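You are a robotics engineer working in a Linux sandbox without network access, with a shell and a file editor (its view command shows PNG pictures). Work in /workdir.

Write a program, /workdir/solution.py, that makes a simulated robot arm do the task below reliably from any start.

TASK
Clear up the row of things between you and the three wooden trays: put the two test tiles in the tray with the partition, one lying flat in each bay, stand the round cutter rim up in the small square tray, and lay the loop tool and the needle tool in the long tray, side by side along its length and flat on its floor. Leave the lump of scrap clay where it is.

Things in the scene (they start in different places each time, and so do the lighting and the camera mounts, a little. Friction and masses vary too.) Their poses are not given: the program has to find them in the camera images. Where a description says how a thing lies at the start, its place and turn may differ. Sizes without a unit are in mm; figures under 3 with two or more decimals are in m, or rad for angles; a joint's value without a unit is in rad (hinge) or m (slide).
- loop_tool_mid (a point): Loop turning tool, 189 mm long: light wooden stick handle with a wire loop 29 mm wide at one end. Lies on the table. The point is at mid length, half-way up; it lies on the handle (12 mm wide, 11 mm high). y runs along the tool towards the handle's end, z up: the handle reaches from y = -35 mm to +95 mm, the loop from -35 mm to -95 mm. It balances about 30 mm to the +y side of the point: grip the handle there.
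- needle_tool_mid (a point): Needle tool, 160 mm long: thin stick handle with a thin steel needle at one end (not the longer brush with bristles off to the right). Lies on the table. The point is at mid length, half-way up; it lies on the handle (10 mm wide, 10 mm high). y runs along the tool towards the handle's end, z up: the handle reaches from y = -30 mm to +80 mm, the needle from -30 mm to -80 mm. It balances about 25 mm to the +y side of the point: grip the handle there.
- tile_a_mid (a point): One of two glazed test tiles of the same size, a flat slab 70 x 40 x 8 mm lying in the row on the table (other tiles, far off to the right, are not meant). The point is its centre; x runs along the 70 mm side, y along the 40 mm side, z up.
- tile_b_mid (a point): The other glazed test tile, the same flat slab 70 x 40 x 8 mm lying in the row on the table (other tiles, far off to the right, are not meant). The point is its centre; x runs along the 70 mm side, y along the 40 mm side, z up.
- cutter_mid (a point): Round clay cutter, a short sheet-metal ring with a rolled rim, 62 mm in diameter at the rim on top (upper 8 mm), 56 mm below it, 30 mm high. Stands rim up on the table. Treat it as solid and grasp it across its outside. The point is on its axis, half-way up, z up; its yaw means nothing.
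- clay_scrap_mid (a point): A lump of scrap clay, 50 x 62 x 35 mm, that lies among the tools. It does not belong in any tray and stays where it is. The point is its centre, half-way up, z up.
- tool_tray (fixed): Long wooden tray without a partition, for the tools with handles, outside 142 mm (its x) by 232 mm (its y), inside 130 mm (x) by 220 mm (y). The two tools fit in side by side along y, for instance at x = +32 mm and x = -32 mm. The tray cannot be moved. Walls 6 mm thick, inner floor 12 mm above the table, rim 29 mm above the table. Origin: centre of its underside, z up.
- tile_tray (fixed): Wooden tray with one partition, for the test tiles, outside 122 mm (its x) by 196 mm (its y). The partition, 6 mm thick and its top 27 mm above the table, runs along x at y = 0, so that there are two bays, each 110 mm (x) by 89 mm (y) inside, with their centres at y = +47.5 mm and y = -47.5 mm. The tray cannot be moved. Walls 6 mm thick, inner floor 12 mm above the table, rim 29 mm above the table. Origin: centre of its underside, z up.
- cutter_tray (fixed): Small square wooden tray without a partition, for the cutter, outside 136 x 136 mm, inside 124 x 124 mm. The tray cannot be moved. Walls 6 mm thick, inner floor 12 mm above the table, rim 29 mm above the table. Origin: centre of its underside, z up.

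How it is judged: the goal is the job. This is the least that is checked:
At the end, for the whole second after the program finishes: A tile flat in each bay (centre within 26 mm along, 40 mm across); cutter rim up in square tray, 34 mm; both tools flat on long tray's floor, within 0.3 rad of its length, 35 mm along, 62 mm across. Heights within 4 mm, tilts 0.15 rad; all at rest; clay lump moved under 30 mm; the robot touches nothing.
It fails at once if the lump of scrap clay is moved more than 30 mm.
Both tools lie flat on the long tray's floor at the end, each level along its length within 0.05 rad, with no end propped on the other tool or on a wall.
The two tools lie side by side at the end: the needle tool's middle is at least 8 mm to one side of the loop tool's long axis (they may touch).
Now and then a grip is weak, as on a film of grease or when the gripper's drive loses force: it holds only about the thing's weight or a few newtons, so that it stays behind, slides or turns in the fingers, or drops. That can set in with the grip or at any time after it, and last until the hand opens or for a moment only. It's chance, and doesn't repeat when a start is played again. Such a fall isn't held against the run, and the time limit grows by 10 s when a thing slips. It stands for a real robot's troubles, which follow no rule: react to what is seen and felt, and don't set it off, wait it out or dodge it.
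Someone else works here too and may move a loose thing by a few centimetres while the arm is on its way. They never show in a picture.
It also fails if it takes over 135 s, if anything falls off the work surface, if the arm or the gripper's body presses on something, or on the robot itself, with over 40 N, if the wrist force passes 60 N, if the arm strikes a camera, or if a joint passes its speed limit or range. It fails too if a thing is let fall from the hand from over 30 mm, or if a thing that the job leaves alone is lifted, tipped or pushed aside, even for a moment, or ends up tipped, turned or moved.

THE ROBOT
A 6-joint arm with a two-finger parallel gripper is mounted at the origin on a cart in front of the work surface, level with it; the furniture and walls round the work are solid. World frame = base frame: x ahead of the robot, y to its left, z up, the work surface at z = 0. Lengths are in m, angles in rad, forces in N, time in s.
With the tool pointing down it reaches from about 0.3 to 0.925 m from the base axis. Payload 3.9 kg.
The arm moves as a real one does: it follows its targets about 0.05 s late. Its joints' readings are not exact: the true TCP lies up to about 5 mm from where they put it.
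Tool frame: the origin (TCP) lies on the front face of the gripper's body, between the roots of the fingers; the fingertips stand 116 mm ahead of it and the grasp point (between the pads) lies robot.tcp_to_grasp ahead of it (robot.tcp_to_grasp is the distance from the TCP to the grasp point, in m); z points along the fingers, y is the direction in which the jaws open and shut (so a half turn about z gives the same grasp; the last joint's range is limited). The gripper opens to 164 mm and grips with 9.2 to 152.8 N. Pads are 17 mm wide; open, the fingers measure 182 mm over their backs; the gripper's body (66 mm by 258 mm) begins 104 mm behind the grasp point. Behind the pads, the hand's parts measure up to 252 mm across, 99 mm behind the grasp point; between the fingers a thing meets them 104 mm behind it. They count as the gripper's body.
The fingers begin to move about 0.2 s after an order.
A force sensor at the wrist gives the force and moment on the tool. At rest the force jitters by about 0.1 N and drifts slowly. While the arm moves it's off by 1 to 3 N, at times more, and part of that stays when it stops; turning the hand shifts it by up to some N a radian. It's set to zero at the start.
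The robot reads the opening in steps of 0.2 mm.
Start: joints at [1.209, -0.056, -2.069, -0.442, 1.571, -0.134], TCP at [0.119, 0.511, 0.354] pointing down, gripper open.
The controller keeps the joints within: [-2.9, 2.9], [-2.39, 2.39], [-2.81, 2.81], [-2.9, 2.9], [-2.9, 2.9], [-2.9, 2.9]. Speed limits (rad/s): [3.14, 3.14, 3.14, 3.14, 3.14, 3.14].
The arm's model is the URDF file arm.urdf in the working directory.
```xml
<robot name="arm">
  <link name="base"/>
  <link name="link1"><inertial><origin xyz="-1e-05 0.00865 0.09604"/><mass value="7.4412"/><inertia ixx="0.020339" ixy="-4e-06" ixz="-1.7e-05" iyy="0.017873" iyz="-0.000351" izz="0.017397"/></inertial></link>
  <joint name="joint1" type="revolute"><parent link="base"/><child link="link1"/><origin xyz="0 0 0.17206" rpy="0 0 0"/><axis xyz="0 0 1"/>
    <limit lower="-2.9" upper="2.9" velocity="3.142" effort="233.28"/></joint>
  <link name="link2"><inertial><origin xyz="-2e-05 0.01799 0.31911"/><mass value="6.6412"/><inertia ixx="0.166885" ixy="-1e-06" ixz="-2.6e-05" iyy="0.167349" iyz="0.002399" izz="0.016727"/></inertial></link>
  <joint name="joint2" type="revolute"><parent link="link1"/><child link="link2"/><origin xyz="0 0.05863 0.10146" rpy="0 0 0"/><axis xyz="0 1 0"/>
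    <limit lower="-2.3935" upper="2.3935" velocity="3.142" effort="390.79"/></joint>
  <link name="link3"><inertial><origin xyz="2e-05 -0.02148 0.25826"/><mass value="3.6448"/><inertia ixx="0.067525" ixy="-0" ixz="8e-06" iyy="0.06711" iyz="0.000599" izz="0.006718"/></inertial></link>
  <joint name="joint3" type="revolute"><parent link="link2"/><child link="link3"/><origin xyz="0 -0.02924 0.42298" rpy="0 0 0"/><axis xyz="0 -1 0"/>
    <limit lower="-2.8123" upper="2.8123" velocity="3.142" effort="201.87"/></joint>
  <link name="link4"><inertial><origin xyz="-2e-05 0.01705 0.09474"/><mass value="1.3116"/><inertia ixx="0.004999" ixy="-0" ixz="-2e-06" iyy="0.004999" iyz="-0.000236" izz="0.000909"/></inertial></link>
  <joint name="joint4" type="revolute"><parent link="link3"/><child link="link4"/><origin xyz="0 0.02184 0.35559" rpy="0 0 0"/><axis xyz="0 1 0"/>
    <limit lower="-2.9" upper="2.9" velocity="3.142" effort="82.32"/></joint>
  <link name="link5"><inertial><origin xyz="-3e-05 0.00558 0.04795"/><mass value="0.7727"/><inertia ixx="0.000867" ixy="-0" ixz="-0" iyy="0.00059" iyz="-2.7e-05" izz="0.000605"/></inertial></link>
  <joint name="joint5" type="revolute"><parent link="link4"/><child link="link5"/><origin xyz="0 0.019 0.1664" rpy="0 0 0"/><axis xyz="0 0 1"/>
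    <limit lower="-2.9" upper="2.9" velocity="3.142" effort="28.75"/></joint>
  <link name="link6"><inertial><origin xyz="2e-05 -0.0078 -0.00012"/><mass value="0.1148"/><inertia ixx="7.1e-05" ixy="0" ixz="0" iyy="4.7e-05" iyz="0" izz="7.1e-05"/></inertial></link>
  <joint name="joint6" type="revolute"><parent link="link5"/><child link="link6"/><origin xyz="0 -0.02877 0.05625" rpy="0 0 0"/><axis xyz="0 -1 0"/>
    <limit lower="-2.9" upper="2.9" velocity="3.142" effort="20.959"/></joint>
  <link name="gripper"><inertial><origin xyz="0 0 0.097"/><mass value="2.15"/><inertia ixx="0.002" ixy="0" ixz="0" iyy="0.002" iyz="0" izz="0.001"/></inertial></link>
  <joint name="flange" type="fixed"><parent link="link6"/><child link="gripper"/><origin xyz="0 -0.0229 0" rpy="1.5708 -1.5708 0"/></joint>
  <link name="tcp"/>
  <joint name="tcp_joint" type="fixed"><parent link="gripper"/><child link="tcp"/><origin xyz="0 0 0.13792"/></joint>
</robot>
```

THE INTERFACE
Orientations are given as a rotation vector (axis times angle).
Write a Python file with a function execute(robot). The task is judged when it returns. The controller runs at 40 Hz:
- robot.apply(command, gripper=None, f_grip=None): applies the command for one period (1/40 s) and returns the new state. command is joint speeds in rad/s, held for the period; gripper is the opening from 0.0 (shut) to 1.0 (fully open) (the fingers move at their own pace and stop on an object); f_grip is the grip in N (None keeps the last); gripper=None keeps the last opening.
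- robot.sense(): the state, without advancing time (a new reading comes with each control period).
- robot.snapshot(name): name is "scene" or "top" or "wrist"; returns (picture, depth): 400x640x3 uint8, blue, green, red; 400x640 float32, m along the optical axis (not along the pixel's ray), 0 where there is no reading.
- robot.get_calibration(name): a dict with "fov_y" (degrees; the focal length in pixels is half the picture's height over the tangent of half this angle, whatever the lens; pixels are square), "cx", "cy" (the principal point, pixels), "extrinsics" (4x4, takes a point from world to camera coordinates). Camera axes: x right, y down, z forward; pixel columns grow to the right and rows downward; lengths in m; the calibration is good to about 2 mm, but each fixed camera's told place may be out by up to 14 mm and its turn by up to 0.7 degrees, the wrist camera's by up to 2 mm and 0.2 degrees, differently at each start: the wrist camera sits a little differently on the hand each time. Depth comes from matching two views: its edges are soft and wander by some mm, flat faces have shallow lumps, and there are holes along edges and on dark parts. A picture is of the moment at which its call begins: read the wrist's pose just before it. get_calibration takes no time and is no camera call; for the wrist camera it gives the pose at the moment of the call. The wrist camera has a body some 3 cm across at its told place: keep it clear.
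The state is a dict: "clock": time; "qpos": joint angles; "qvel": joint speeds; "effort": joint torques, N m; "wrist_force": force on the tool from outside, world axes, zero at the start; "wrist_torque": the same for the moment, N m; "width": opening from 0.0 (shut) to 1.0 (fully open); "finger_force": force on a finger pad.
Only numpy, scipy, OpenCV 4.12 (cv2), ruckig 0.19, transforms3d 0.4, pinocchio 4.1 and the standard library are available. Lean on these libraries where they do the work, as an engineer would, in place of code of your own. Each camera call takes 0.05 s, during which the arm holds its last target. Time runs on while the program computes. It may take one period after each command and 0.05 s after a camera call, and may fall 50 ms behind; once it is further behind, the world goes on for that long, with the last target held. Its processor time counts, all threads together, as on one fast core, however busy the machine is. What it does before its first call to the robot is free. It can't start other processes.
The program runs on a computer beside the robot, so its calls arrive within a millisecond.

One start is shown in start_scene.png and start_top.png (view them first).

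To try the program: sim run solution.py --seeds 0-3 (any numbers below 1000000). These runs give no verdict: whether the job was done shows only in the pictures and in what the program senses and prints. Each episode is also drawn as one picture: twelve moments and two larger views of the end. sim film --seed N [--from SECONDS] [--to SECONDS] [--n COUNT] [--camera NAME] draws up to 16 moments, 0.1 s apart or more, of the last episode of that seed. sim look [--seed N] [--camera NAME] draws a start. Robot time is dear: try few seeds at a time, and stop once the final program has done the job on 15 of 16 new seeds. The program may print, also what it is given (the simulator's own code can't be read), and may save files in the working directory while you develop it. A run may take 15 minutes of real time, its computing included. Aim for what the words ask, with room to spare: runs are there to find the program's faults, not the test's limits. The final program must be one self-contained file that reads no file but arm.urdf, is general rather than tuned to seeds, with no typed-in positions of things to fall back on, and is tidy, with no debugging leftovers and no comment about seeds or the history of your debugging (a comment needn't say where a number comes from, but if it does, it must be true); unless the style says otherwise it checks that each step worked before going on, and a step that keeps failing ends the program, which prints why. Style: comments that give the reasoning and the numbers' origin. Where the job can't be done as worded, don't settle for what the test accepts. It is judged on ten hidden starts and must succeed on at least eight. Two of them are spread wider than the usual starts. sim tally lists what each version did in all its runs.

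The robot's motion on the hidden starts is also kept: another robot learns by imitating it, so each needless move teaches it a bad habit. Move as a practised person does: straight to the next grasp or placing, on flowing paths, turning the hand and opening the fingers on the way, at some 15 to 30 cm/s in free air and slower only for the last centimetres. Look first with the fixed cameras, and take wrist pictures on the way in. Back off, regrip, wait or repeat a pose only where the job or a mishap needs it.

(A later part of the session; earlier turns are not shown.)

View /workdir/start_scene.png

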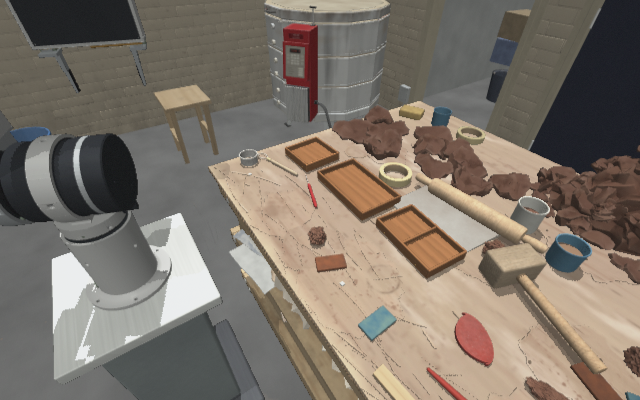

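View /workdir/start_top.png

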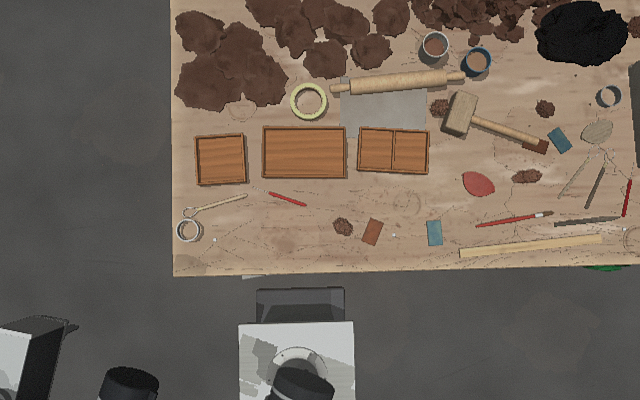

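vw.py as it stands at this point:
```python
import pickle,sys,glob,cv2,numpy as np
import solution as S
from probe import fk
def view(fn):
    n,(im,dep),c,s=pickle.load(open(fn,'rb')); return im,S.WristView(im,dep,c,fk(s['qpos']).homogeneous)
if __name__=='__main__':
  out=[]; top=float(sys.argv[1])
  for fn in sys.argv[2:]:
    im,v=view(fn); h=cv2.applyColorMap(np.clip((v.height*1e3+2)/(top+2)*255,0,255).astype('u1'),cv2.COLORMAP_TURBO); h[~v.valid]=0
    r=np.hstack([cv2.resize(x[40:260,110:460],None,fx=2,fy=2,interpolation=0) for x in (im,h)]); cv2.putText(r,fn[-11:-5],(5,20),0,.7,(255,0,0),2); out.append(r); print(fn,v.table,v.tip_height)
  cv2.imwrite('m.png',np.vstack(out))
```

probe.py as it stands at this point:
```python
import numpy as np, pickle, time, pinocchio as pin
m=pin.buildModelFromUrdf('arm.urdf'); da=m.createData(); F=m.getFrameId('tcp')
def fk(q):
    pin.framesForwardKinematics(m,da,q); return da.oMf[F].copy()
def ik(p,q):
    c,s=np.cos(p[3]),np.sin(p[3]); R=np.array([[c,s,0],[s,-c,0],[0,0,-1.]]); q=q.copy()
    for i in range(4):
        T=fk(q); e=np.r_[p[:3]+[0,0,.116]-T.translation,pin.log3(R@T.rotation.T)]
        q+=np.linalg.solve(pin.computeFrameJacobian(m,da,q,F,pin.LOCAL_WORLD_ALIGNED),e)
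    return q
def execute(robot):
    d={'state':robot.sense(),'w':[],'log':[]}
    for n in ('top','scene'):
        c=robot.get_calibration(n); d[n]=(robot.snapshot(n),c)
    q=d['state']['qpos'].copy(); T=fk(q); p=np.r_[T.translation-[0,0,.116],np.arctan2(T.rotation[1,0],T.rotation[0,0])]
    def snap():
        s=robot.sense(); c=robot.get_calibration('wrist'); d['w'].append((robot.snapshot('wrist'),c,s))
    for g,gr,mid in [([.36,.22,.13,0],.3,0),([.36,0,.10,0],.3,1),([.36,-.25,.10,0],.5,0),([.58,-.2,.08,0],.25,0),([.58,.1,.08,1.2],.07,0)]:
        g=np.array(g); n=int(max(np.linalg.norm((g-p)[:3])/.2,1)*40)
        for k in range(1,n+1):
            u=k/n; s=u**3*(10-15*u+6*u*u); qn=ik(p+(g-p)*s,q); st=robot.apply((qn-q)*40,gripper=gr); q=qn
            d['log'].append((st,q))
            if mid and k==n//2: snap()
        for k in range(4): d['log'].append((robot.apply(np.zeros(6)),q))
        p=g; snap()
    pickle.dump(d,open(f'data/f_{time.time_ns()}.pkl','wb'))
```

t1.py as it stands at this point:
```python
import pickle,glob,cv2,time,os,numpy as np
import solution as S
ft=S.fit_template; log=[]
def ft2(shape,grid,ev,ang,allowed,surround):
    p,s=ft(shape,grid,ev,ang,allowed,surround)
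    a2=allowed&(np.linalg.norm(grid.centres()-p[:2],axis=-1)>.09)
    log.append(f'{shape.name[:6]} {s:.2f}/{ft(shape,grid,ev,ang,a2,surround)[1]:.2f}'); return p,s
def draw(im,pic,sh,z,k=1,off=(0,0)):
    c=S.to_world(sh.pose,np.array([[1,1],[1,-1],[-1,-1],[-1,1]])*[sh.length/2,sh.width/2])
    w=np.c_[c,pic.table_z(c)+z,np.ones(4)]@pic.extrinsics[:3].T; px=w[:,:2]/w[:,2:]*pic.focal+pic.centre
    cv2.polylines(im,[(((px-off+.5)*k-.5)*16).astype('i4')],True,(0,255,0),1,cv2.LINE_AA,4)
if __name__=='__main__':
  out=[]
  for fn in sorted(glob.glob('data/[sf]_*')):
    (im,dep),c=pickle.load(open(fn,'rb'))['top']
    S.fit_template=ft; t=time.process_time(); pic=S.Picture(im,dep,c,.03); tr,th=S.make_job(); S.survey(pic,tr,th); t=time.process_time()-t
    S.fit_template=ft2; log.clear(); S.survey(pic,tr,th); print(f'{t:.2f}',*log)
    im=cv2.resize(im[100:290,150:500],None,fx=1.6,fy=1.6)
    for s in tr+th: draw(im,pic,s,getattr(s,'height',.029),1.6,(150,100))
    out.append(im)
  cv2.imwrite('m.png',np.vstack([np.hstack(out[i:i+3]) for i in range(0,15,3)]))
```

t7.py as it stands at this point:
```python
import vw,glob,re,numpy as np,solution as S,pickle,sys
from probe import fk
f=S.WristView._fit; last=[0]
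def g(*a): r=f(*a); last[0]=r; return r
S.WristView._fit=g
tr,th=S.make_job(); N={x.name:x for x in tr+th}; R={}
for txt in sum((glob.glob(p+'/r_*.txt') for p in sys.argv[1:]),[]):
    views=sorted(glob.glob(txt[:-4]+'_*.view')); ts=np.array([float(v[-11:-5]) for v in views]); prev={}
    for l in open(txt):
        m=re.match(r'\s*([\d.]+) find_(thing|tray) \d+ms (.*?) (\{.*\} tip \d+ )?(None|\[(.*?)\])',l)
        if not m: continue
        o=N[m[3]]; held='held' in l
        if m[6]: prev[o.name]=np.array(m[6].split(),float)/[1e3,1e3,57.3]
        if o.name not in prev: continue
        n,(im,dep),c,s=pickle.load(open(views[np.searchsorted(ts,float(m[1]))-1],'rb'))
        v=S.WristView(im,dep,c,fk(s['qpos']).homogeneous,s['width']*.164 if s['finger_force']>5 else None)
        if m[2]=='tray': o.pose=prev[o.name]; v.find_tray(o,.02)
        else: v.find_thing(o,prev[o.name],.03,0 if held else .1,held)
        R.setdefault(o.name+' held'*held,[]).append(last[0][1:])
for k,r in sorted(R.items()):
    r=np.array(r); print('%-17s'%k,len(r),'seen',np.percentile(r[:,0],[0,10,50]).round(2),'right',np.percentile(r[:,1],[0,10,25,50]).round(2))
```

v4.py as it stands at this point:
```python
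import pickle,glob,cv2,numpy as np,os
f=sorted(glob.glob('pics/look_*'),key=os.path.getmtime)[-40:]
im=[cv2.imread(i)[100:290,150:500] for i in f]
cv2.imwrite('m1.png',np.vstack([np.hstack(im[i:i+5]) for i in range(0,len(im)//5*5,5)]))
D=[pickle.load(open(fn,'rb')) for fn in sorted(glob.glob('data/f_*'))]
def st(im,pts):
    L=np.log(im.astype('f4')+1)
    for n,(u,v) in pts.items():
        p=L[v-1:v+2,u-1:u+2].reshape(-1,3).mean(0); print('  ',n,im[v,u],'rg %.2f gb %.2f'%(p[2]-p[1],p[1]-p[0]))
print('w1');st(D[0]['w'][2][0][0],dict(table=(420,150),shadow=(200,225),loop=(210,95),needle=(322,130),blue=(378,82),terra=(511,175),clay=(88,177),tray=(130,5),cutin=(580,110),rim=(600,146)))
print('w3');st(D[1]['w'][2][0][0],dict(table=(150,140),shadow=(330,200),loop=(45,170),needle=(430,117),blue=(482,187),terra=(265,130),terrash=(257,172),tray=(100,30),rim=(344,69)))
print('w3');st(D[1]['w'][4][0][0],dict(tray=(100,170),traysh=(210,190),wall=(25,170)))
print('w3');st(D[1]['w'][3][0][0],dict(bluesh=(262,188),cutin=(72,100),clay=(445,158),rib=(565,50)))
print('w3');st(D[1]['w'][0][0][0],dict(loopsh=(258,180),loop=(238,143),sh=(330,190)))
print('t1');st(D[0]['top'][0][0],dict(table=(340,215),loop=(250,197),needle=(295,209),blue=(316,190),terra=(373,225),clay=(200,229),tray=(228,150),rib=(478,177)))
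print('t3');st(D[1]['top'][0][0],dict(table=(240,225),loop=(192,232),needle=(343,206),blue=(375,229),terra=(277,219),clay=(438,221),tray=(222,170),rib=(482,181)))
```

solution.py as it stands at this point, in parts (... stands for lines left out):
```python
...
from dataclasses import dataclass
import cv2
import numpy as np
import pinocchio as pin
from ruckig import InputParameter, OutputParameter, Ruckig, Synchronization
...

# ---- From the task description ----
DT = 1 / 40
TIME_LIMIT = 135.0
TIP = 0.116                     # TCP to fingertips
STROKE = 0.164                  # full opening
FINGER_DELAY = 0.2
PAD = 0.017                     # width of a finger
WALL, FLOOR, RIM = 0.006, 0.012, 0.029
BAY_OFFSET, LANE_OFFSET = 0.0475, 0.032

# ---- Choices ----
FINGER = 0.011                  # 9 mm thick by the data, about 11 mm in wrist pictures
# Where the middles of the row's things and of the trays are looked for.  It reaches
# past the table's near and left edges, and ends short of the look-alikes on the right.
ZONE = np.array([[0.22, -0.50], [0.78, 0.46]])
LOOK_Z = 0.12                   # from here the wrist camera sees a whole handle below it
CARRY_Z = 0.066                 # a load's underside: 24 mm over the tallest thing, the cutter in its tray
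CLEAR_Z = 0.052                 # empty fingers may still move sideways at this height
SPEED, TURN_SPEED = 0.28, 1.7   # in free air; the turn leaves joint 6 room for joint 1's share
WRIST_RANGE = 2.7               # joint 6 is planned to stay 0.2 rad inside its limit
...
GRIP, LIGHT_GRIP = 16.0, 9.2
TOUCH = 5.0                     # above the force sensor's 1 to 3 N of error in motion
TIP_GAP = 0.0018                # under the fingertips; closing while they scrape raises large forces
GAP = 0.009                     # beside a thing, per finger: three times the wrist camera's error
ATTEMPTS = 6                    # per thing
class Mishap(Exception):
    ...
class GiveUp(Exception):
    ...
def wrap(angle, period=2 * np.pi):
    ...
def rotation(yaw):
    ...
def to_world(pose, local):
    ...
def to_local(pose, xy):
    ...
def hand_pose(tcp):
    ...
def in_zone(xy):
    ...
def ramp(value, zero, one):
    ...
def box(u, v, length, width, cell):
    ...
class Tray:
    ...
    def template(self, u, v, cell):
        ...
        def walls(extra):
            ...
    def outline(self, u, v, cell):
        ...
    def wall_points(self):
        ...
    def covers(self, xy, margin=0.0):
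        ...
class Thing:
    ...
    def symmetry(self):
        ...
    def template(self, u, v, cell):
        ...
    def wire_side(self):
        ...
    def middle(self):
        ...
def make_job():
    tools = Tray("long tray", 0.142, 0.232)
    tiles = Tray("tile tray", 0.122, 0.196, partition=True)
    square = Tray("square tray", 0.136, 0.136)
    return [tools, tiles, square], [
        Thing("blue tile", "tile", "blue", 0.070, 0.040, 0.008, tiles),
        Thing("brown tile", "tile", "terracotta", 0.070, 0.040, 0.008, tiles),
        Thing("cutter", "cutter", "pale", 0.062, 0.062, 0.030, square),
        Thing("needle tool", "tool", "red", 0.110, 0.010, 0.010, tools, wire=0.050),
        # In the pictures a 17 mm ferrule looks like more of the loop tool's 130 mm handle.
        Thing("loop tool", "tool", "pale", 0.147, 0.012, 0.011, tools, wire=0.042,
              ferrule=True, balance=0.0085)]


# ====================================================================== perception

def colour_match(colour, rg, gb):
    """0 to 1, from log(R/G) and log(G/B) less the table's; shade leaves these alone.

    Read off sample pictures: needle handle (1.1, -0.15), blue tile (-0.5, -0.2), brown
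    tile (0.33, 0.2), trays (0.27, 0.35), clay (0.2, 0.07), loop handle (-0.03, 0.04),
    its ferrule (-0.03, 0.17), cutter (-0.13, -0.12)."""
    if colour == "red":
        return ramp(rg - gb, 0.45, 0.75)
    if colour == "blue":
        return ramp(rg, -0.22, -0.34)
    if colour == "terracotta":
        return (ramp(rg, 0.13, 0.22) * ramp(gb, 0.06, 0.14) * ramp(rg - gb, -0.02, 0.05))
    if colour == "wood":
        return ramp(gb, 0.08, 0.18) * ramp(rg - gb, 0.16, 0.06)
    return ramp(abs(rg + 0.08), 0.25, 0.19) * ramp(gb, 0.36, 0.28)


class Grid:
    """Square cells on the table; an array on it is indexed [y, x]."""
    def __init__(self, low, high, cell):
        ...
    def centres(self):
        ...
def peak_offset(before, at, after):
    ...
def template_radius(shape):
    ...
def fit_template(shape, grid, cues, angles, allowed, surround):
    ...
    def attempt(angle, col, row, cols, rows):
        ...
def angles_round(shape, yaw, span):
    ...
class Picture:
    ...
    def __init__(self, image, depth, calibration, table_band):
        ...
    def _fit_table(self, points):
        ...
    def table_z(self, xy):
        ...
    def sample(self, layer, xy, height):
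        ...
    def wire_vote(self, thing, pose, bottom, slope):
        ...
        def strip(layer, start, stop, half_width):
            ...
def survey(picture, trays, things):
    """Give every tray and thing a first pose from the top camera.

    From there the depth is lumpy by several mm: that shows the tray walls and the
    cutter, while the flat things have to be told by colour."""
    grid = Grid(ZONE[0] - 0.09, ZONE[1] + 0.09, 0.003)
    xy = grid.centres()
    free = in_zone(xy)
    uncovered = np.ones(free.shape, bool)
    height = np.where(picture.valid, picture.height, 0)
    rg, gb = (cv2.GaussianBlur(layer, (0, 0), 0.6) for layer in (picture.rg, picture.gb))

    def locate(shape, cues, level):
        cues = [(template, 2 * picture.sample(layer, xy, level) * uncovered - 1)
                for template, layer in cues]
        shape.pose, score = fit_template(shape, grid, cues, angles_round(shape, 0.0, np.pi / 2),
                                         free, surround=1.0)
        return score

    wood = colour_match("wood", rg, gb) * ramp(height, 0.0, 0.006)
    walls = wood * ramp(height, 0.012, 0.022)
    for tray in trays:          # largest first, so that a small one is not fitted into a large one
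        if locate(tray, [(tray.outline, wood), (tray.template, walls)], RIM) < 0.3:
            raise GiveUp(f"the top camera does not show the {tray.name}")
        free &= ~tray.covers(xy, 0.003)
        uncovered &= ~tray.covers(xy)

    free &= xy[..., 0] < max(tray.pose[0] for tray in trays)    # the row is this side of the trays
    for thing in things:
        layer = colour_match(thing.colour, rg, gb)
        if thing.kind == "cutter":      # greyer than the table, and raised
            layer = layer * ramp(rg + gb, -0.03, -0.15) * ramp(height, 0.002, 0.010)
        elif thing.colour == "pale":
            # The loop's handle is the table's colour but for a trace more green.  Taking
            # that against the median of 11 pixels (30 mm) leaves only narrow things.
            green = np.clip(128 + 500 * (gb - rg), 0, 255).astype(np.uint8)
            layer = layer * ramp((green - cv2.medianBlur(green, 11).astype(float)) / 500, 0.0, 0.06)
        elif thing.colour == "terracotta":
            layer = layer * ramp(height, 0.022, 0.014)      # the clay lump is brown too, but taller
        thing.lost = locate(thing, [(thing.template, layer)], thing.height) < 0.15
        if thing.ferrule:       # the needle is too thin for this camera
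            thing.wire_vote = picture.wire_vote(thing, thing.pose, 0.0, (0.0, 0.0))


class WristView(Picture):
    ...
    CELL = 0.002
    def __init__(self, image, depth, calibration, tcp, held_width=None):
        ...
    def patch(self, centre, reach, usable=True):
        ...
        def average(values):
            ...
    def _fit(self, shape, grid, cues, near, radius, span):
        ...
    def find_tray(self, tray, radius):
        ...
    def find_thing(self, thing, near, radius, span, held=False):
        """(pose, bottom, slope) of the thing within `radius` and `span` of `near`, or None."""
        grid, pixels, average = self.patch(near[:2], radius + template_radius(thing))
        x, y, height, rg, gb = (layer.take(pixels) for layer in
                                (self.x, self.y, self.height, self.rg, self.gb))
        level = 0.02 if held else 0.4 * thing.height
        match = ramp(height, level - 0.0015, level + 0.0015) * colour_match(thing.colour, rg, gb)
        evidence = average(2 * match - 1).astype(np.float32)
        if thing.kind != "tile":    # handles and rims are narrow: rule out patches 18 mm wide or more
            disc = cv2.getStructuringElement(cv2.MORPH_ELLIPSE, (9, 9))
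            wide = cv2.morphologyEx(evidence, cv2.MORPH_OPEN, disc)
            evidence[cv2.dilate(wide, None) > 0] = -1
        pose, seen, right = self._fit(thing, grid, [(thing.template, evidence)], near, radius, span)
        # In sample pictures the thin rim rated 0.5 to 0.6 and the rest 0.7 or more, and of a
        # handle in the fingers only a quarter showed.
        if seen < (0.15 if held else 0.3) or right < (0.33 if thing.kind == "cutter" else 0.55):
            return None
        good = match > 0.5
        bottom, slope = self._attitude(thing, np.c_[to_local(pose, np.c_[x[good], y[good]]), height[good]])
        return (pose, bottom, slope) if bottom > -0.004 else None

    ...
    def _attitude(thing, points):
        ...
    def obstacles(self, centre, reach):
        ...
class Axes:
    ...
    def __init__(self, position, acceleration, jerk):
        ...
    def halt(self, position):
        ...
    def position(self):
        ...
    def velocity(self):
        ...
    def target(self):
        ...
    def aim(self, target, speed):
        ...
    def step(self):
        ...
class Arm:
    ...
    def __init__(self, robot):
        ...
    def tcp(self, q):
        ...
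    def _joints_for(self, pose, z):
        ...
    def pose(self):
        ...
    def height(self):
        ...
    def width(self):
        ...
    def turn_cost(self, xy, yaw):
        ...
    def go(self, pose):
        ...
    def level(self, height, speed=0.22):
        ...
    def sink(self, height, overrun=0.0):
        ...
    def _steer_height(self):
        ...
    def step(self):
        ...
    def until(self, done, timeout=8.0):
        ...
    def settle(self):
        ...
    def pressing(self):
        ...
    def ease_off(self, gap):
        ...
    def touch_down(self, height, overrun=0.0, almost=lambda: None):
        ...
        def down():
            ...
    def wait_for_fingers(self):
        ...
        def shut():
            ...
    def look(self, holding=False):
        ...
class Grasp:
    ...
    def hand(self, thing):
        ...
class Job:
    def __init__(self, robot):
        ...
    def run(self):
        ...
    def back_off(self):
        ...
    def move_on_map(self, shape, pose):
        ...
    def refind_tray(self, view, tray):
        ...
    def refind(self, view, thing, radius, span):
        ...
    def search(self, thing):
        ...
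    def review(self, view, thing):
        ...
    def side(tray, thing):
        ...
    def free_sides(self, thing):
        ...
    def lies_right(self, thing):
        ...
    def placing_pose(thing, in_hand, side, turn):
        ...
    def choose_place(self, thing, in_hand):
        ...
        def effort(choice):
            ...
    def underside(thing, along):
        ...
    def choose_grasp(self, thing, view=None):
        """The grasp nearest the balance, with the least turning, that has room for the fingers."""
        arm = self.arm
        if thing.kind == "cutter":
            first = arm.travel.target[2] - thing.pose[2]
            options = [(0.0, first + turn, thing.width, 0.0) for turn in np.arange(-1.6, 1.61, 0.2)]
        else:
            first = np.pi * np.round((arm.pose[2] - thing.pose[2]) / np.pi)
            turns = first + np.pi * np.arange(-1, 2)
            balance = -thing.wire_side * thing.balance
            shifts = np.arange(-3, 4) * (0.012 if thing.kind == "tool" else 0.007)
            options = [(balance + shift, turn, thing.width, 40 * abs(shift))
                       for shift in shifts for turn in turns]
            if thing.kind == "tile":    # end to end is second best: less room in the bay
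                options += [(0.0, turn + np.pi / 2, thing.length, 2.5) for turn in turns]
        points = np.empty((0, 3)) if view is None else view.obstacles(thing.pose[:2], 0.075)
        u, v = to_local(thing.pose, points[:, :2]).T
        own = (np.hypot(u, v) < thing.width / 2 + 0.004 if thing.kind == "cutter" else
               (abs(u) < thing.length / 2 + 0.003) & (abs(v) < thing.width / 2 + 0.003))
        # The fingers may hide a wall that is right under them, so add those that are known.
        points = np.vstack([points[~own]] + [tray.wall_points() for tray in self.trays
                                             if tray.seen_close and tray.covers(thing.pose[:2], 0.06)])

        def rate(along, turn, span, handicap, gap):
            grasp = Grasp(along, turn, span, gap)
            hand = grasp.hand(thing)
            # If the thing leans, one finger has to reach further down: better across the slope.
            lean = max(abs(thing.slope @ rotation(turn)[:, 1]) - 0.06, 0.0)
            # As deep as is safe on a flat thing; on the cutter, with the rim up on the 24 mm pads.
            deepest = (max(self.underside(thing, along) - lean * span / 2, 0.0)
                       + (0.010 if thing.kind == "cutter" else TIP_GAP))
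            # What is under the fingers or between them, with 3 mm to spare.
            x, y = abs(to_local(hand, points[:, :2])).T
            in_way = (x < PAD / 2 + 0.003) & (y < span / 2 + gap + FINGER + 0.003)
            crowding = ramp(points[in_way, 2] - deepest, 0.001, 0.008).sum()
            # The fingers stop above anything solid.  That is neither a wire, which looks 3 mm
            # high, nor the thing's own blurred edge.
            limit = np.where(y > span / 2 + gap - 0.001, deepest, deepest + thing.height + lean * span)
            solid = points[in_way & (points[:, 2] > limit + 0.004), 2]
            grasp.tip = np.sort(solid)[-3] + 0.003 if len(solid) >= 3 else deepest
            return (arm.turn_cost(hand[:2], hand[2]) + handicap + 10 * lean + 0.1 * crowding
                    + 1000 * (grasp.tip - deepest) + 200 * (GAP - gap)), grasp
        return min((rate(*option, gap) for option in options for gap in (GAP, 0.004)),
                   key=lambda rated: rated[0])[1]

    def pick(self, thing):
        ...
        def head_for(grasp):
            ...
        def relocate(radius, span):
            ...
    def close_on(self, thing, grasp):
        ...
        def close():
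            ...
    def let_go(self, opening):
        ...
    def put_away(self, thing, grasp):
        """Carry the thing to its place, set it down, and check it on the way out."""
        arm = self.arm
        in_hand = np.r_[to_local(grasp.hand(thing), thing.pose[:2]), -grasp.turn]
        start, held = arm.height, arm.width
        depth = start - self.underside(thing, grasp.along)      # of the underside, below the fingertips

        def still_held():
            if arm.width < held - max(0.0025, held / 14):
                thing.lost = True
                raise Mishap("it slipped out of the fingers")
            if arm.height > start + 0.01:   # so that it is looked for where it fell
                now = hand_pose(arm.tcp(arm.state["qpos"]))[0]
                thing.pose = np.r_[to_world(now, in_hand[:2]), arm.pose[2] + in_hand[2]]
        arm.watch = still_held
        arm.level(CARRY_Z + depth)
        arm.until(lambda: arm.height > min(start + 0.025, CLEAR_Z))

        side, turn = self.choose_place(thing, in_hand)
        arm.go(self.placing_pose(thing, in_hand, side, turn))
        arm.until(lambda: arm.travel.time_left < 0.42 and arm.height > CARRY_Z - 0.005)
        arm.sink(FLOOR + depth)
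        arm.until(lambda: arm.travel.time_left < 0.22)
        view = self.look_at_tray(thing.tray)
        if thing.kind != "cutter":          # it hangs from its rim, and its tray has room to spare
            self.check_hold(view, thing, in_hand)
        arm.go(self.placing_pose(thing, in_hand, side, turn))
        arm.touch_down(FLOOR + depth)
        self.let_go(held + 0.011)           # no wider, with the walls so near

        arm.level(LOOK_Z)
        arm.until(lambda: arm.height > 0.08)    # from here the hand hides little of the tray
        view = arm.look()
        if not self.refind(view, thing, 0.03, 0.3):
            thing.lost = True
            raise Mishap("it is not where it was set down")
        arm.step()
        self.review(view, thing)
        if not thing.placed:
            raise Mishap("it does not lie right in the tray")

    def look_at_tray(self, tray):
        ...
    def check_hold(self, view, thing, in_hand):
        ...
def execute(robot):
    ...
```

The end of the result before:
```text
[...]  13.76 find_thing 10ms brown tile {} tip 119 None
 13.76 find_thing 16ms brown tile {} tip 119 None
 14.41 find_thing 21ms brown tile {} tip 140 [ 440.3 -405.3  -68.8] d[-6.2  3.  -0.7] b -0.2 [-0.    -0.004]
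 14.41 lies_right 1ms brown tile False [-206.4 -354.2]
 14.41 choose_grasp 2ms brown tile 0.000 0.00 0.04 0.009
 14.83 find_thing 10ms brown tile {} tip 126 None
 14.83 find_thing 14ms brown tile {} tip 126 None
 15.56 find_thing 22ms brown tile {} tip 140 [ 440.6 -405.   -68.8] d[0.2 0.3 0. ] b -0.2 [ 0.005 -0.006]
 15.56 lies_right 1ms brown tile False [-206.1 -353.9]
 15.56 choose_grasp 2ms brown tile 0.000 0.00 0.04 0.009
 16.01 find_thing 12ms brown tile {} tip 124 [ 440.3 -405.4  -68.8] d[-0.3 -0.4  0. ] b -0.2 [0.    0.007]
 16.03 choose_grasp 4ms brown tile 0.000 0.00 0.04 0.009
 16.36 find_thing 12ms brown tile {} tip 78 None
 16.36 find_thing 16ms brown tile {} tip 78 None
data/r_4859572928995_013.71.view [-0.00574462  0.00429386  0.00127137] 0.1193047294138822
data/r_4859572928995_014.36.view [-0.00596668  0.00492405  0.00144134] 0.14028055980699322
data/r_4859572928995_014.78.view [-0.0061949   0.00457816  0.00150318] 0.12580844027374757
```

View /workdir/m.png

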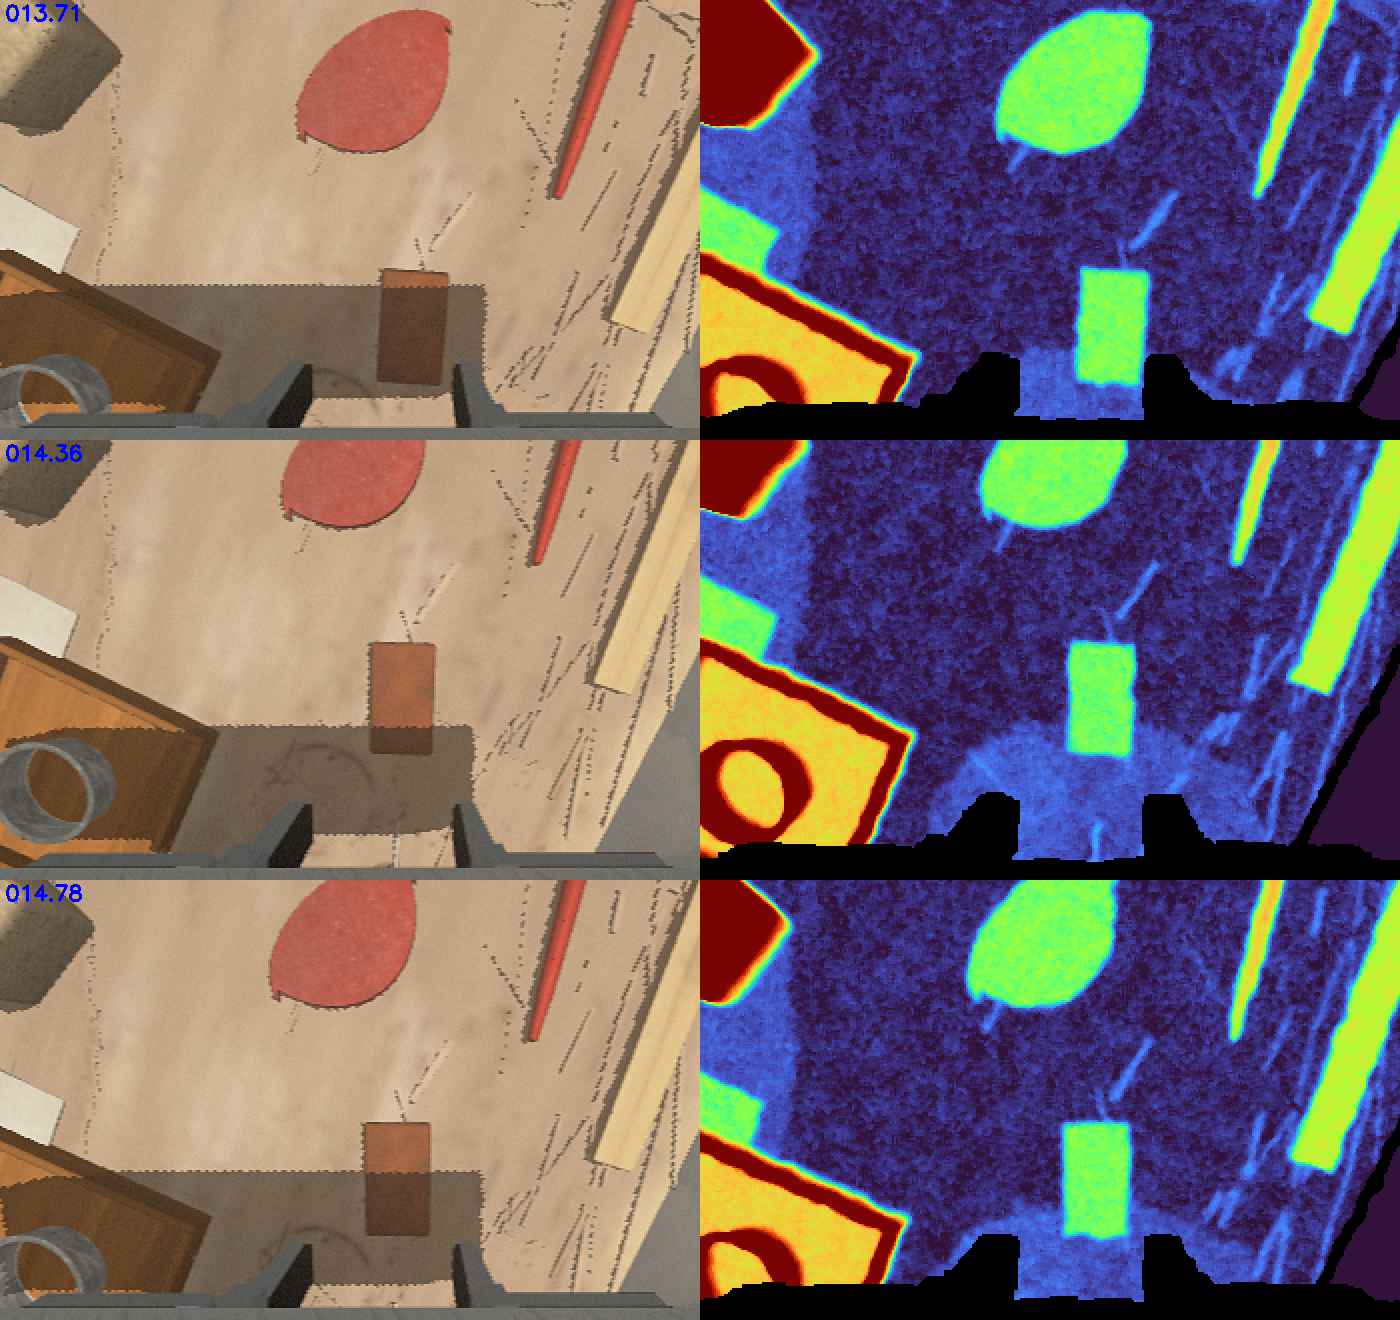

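```bash
cd /workdir; cat > t9.py <<'E'
import vw,glob,re,numpy as np,solution as S,pickle,sys,cv2
from probe import fk
tr,th=S.make_job(); N={x.name:x for x in tr+th}; R={}
def add(k,v,m):
    if m.sum()<50: return
    b=v.logs[2][m]; 
    for part in (b<=np.percentile(b,20),b>=np.percentile(b,80)): R.setdefault(k,[]).append((np.median(v.rg[m][part]),np.median(v.gb[m][part]),np.median(b[part])))
for txt in sum((glob.glob(p+'/r_*.txt') for p in sys.argv[1:]),[]):
    views=sorted(glob.glob(txt[:-4]+'_*.view')); ts=np.array([float(v[-11:-5]) for v in views]); prev={}
    for l in open(txt):
        m=re.match(r'\s*([\d.]+) find_(thing|tray) \d+ms (.*?) (\{.*\} tip \d+ )?(None|\[(.*?)\])',l)
        if not m or 'held' in l: continue
        o=N[m[3]]
        if m[6]: prev[o.name]=np.array(m[6].split(),float)/[1e3,1e3,57.3]
        if o.name not in prev: continue
        im,v=vw.view(views[np.searchsorted(ts,float(m[1]))-1])
        u,w=abs(S.to_local(prev[o.name],v.points[...,:2])).transpose(2,0,1)
        if m[2]=='tray':
            add('floor',v,v.valid&(u<o.length/2-.012)&(w<o.width/2-.012)&(abs(v.height-.012)<.001)); add('wall',v,v.valid&(u<o.length/2)&(w<o.width/2)&(abs(v.height-.027)<.002))
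        elif o.kind=='cutter': add('cutter',v,v.valid&(abs(np.hypot(u,w)-.029)<.003)&(v.height>.024+.012*(prev[o.name][0]>.53)))
        else: add(o.name,v,v.valid&(u<o.length/2-.005)&(w<o.width/2-.003)&(v.height>.005))
im=np.full((900,1500,3),255,'u1'); P=lambda a,b:(int(500+a*800),int(500-b*1000))
for a in np.arange(-.6,1.3,.1): cv2.line(im,P(a,-1),P(a,1),(220,)*3); cv2.putText(im,'%.1f'%a,P(a,-.38),0,.4,0); cv2.line(im,P(-1,a),P(2,a),(220,)*3); cv2.putText(im,'%.1f'%a,P(-.6,a),0,.4,0)
C={'floor':(0,160,255),'wall':(0,200,0),'cutter':(120,120,120),'blue tile':(255,0,0),'brown tile':(0,0,0),'needle tool':(0,0,255),'loop tool':(255,0,255)}
for k,r in R.items():
    for a,b,l in r: cv2.circle(im,P(a,b),3,C[k],-1 if l>4.75 else 1)
cv2.imwrite('m.png',im)
E
python3 t9.py data old
```

View /workdir/m.png

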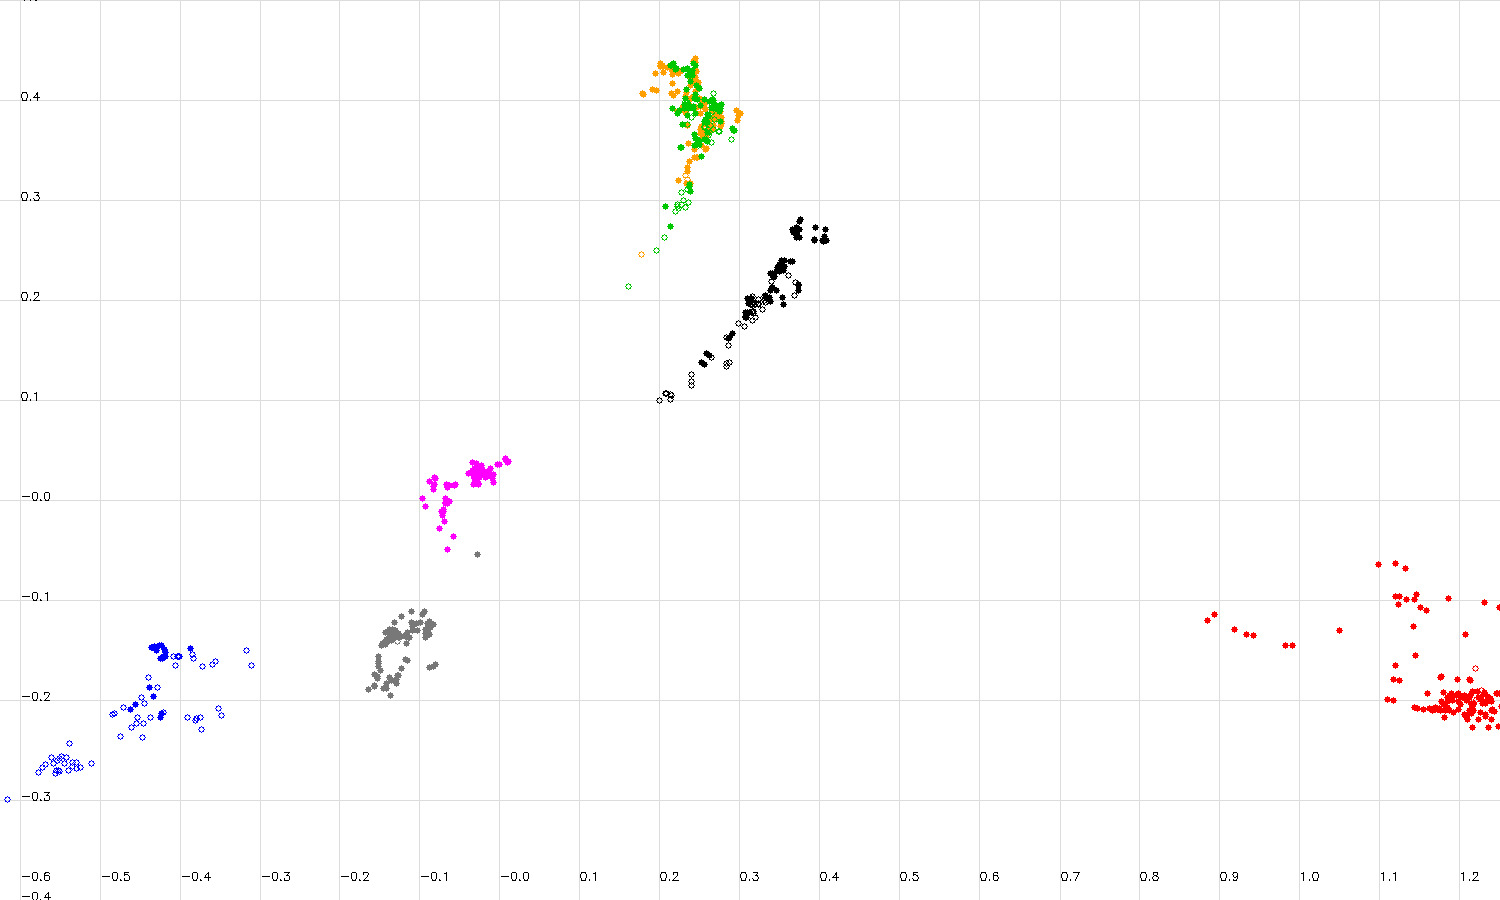

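```bash
cd /workdir; python3 - <<'E'
s=open('solution.py').read()
def rep(a,b):
    global s
    assert s.count(a)==1,a
    s=s.replace(a,b)
a=s.index('def colour_match'); b=s.index('    if colour == "wood"')
s=s[:a]+'''def colour_match(colour, rg, gb):
    """0 to 1, from log(R/G) and log(G/B) less the table's, which shade hardly changes.

    Read off sample pictures: needle handle (1.2, -0.2), blue tile (-0.45, -0.2), brown tile
    (0.33, 0.2), trays (0.25, 0.38), clay (0.2, 0.07), loop handle (-0.03, 0.03), its ferrule
    (-0.03, 0.17), cutter (-0.13, -0.13).  Sheen pulls a colour towards the cutter's grey,
    the glazed tiles' by up to half the way, so their limits are wide."""
    if colour == "red":
        return ramp(rg - gb, 0.45, 0.75)
    if colour == "blue":
        return ramp(rg, -0.14, -0.26)
    if colour == "terracotta":
        return ramp(rg, 0.04, 0.14) * ramp(rg - gb, 0.0, 0.06) * ramp(rg - gb, 0.45, 0.3)
'''+s[b:]
rep('''        bottom, slope = self._attitude(thing, np.c_[to_local(pose, np.c_[x[good], y[good]]), height[good]])
        return (pose, bottom, slope) if bottom > -0.004 else None
''','''        points = np.c_[to_local(pose, np.c_[x[good], y[good]]), height[good]]
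        bottom, slope = self._attitude(thing, points)
        if thing.kind == "tile":    # the clay lump has a tile's colour and nearly its size, but is not flat
            u, v, height = points[box(*points.T[:2], thing.length, thing.width, self.CELL) > 0].T
            if np.median(abs(bottom + thing.height + slope[0] * u + slope[1] * v - height)) > 0.0012:
                return None
        return (pose, bottom, slope) if bottom > -0.004 else None
''')
rep("FINGER = 0.011                  # 9 mm thick by the data, about 11 mm in wrist pictures\n","")
rep("PAD = 0.017                     # width of a finger\n","PAD, FINGER = 0.017, 0.009      # a finger's width and thickness\n")
rep('''        points = np.vstack([points[~own]] + [tray.wall_points() for tray in self.trays
                                             if tray.seen_close and tray.covers(thing.pose[:2], 0.06)])
''','''        points = np.vstack([points[~own]] + [tray.wall_points() for tray in self.trays
                                             if tray.seen_close and tray.covers(thing.pose[:2], 0.06)])
        is_wall = np.arange(len(points)) >= (~own).sum()
''')
rep('''            limit = np.where(y > span / 2 + gap - 0.001, deepest, deepest + thing.height + lean * span)
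''','''            limit = np.where(is_wall | (y > span / 2 + gap - 0.001), deepest,
                             deepest + thing.height + lean * span)
''')
rep('''        depth = start - self.underside(thing, grasp.along)      # of the underside, below the fingertips
''','''        # How far below the fingertips the underside will be when it lies flat.
        depth = max(start - self.underside(thing, grasp.along), TIP_GAP)
''')
rep("        layer = colour_match(thing.colour, rg, gb)\n        if thing.kind == \"cutter\":","        layer = colour_match(thing.colour, rg, gb) * (height > -0.02)   # not the floor\n        if thing.kind == \"cutter\":")
rep("ramp(height, 0.022, 0.014)      # the clay lump is brown too, but taller","ramp(height, 0.018, 0.011)      # the clay lump is brown too, but taller")
open('solution.py','w').write(s)
E
python3 t1.py | cut -c55-; python3 t7.py data old
cat > t10.py <<'E'
import pickle,glob,cv2,numpy as np,solution as S,t1,vw
from probe import fk
(im,dep),c=pickle.load(open(sorted(glob.glob('data/f_*'))[0],'rb'))['top']
out=[]; S.fit_template=t1.ft2; res=[]
T=np.linalg.inv(c['extrinsics']); f=200/np.tan(np.radians(c['fov_y'])/2); v,u=np.mgrid[:400,:640]
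rz=np.dstack([(u-c['cx'])/f,(v-c['cy'])/f,u*0+1])@T[2,:3]
for fn in glob.glob('pics/look_*'):
    im=cv2.imread(fn); L=np.log(cv2.GaussianBlur(im,(0,0),1)+2.); wood=cv2.morphologyEx(((L[...,1]-L[...,0]>.3)&(L[...,2]-L[...,0]>.62)).astype('u1'),cv2.MORPH_OPEN,np.ones((19,19),'u1'))
    z=wood*.012+np.random.randn(400,640)*.001; z[cv2.medianBlur((L[...,2]-L[...,0]<.1).astype('u1'),21)>0]=-.8
    pic=S.Picture(im,((z-T[2,3])/rz).astype('f4'),c,.03); tr,th=S.make_job(); t1.log.clear()
    try: S.survey(pic,tr,th)
    except S.GiveUp as e: print(fn,e); continue
    res.append([[float(a) for a in l.split()[-1].split('/')] for l in t1.log]+[[abs(th[4].wire_vote),0]])
    im=im[100:290,150:500].copy()
    for s in th[:2]+th[3:]: t1.draw(im,pic,s,.008,1,(150,100))
    out.append(im)
res=np.array(res); print(len(res),'min',res[...,0].min(0),'max runner-up',res[...,1].max(0),'min margin',(res[...,0]-res[...,1]).min(0))
cv2.imwrite('m.png',np.vstack([np.hstack(out[i:i+5]) for i in range(0,len(out)//5*5,5)]))
# clay must never pass as a tile
tile=S.make_job()[1][1]
for fi,p in ((0,(.375,.245)),(1,(.41,-.39)),(2,(.44,-.23))):
    for (im,dep),c,s in pickle.load(open(sorted(glob.glob('data/f_*'))[fi],'rb'))['w'][:4]:
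        print(S.WristView(im,dep,c,fk(s['qpos']).homogeneous).find_thing(tile,np.r_[p,0],.05,2),end=' ')
E
python3 t10.py
```

View /workdir/m.png

```text
7 blue t 0.90/0.01 brown  0.88/0.16 cutter 0.60/0.02 needle 0.72/0.29 loop t 0.62/0.21
8 blue t 0.88/0.01 brown  0.88/0.14 cutter 0.48/0.05 needle 0.71/0.12 loop t 0.37/0.18
8 blue t 0.88/0.03 brown  0.85/0.14 cutter 0.44/0.03 needle 0.75/0.21 loop t 0.61/0.21
7 blue t 0.88/0.00 brown  0.84/0.15 cutter 0.45/0.03 needle 0.68/0.16 loop t 0.65/0.26
8 blue t 0.89/0.00 brown  0.86/0.18 cutter 0.56/0.04 needle 0.71/0.20 loop t 0.47/0.18
7 blue t 0.90/0.02 brown  0.87/0.13 cutter 0.47/0.04 needle 0.72/0.25 loop t 0.42/0.19
7 blue t 0.88/0.03 brown  0.85/0.19 cutter 0.57/0.03 needle 0.64/0.17 loop t 0.53/0.22
7 blue t 0.88/0.01 brown  0.87/0.07 cutter 0.45/0.03 needle 0.73/0.28 loop t 0.62/0.22
6 blue t 0.88/0.00 brown  0.88/0.08 cutter 0.52/0.05 needle 0.63/0.15 loop t 0.66/0.23
7 blue t 0.85/0.04 brown  0.86/0.19 cutter 0.56/0.03 needle 0.71/0.16 loop t 0.55/0.20
8 blue t 0.86/0.00 brown  0.89/0.13 cutter 0.48/0.04 needle 0.66/0.13 loop t 0.59/0.22
7 blue t 0.90/0.03 brown  0.85/0.10 cutter 0.34/0.05 needle 0.74/0.26 loop t 0.44/0.19
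8 blue t 0.89/0.02 brown  0.86/0.13 cutter 0.60/0.06 needle 0.63/0.28 loop t 0.43/0.18
6 blue t 0.89/0.00 brown  0.88/0.20 cutter 0.52/0.04 needle 0.74/0.08 loop t 0.42/0.20
6 blue t 0.86/0.00 brown  0.88/0.24 cutter 0.52/0.08 needle 0.71/0.28 loop t 0.40/0.18
blue tile         39 seen [0.15 0.84 0.98] right [0.88 0.92 0.93 0.95]
blue tile held    9 seen [0.55 0.56 0.58] right [0.89 0.92 0.93 0.94]
brown tile        62 seen [0.7  0.92 0.98] right [0.86 0.92 0.93 0.93]
brown tile held   11 seen [0.02 0.37 0.57] right [0.   0.77 0.89 0.92]
cutter            57 seen [0.  0.8 0.9] right [0.   0.52 0.53 0.61]
long tray         31 seen [0.35 0.45 0.51] right [0.51 0.54 0.81 0.83]
loop tool         53 seen [0.45 0.61 0.67] right [0.76 0.78 0.8  0.83]
loop tool held    11 seen [0.   0.   0.06] right [0. 0. 0. 0.]
needle tool       68 seen [0.01 0.68 0.8 ] right [0.   0.79 0.8  0.83]
needle tool held  20 seen [0.01 0.32 0.35] right [0.   0.73 0.76 0.77]
square tray       10 seen [0.53 0.53 0.6 ] right [0.61 0.8  0.83 0.84]
tile tray         20 seen [0.33 0.33 0.56] right [0.73 0.75 0.79 0.82]
46 min [0.43 0.4  0.37 0.26 0.65 0.   0.45 0.29 1.  ] max runner-up [0.35 0.3  0.04 0.02 0.65 0.   0.44 0.29 0.  ] min margin [0.09 0.12 0.35 0.26 0.11 0.   0.24 0.11 1.  ]
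None None None None None None None None None None None None
```

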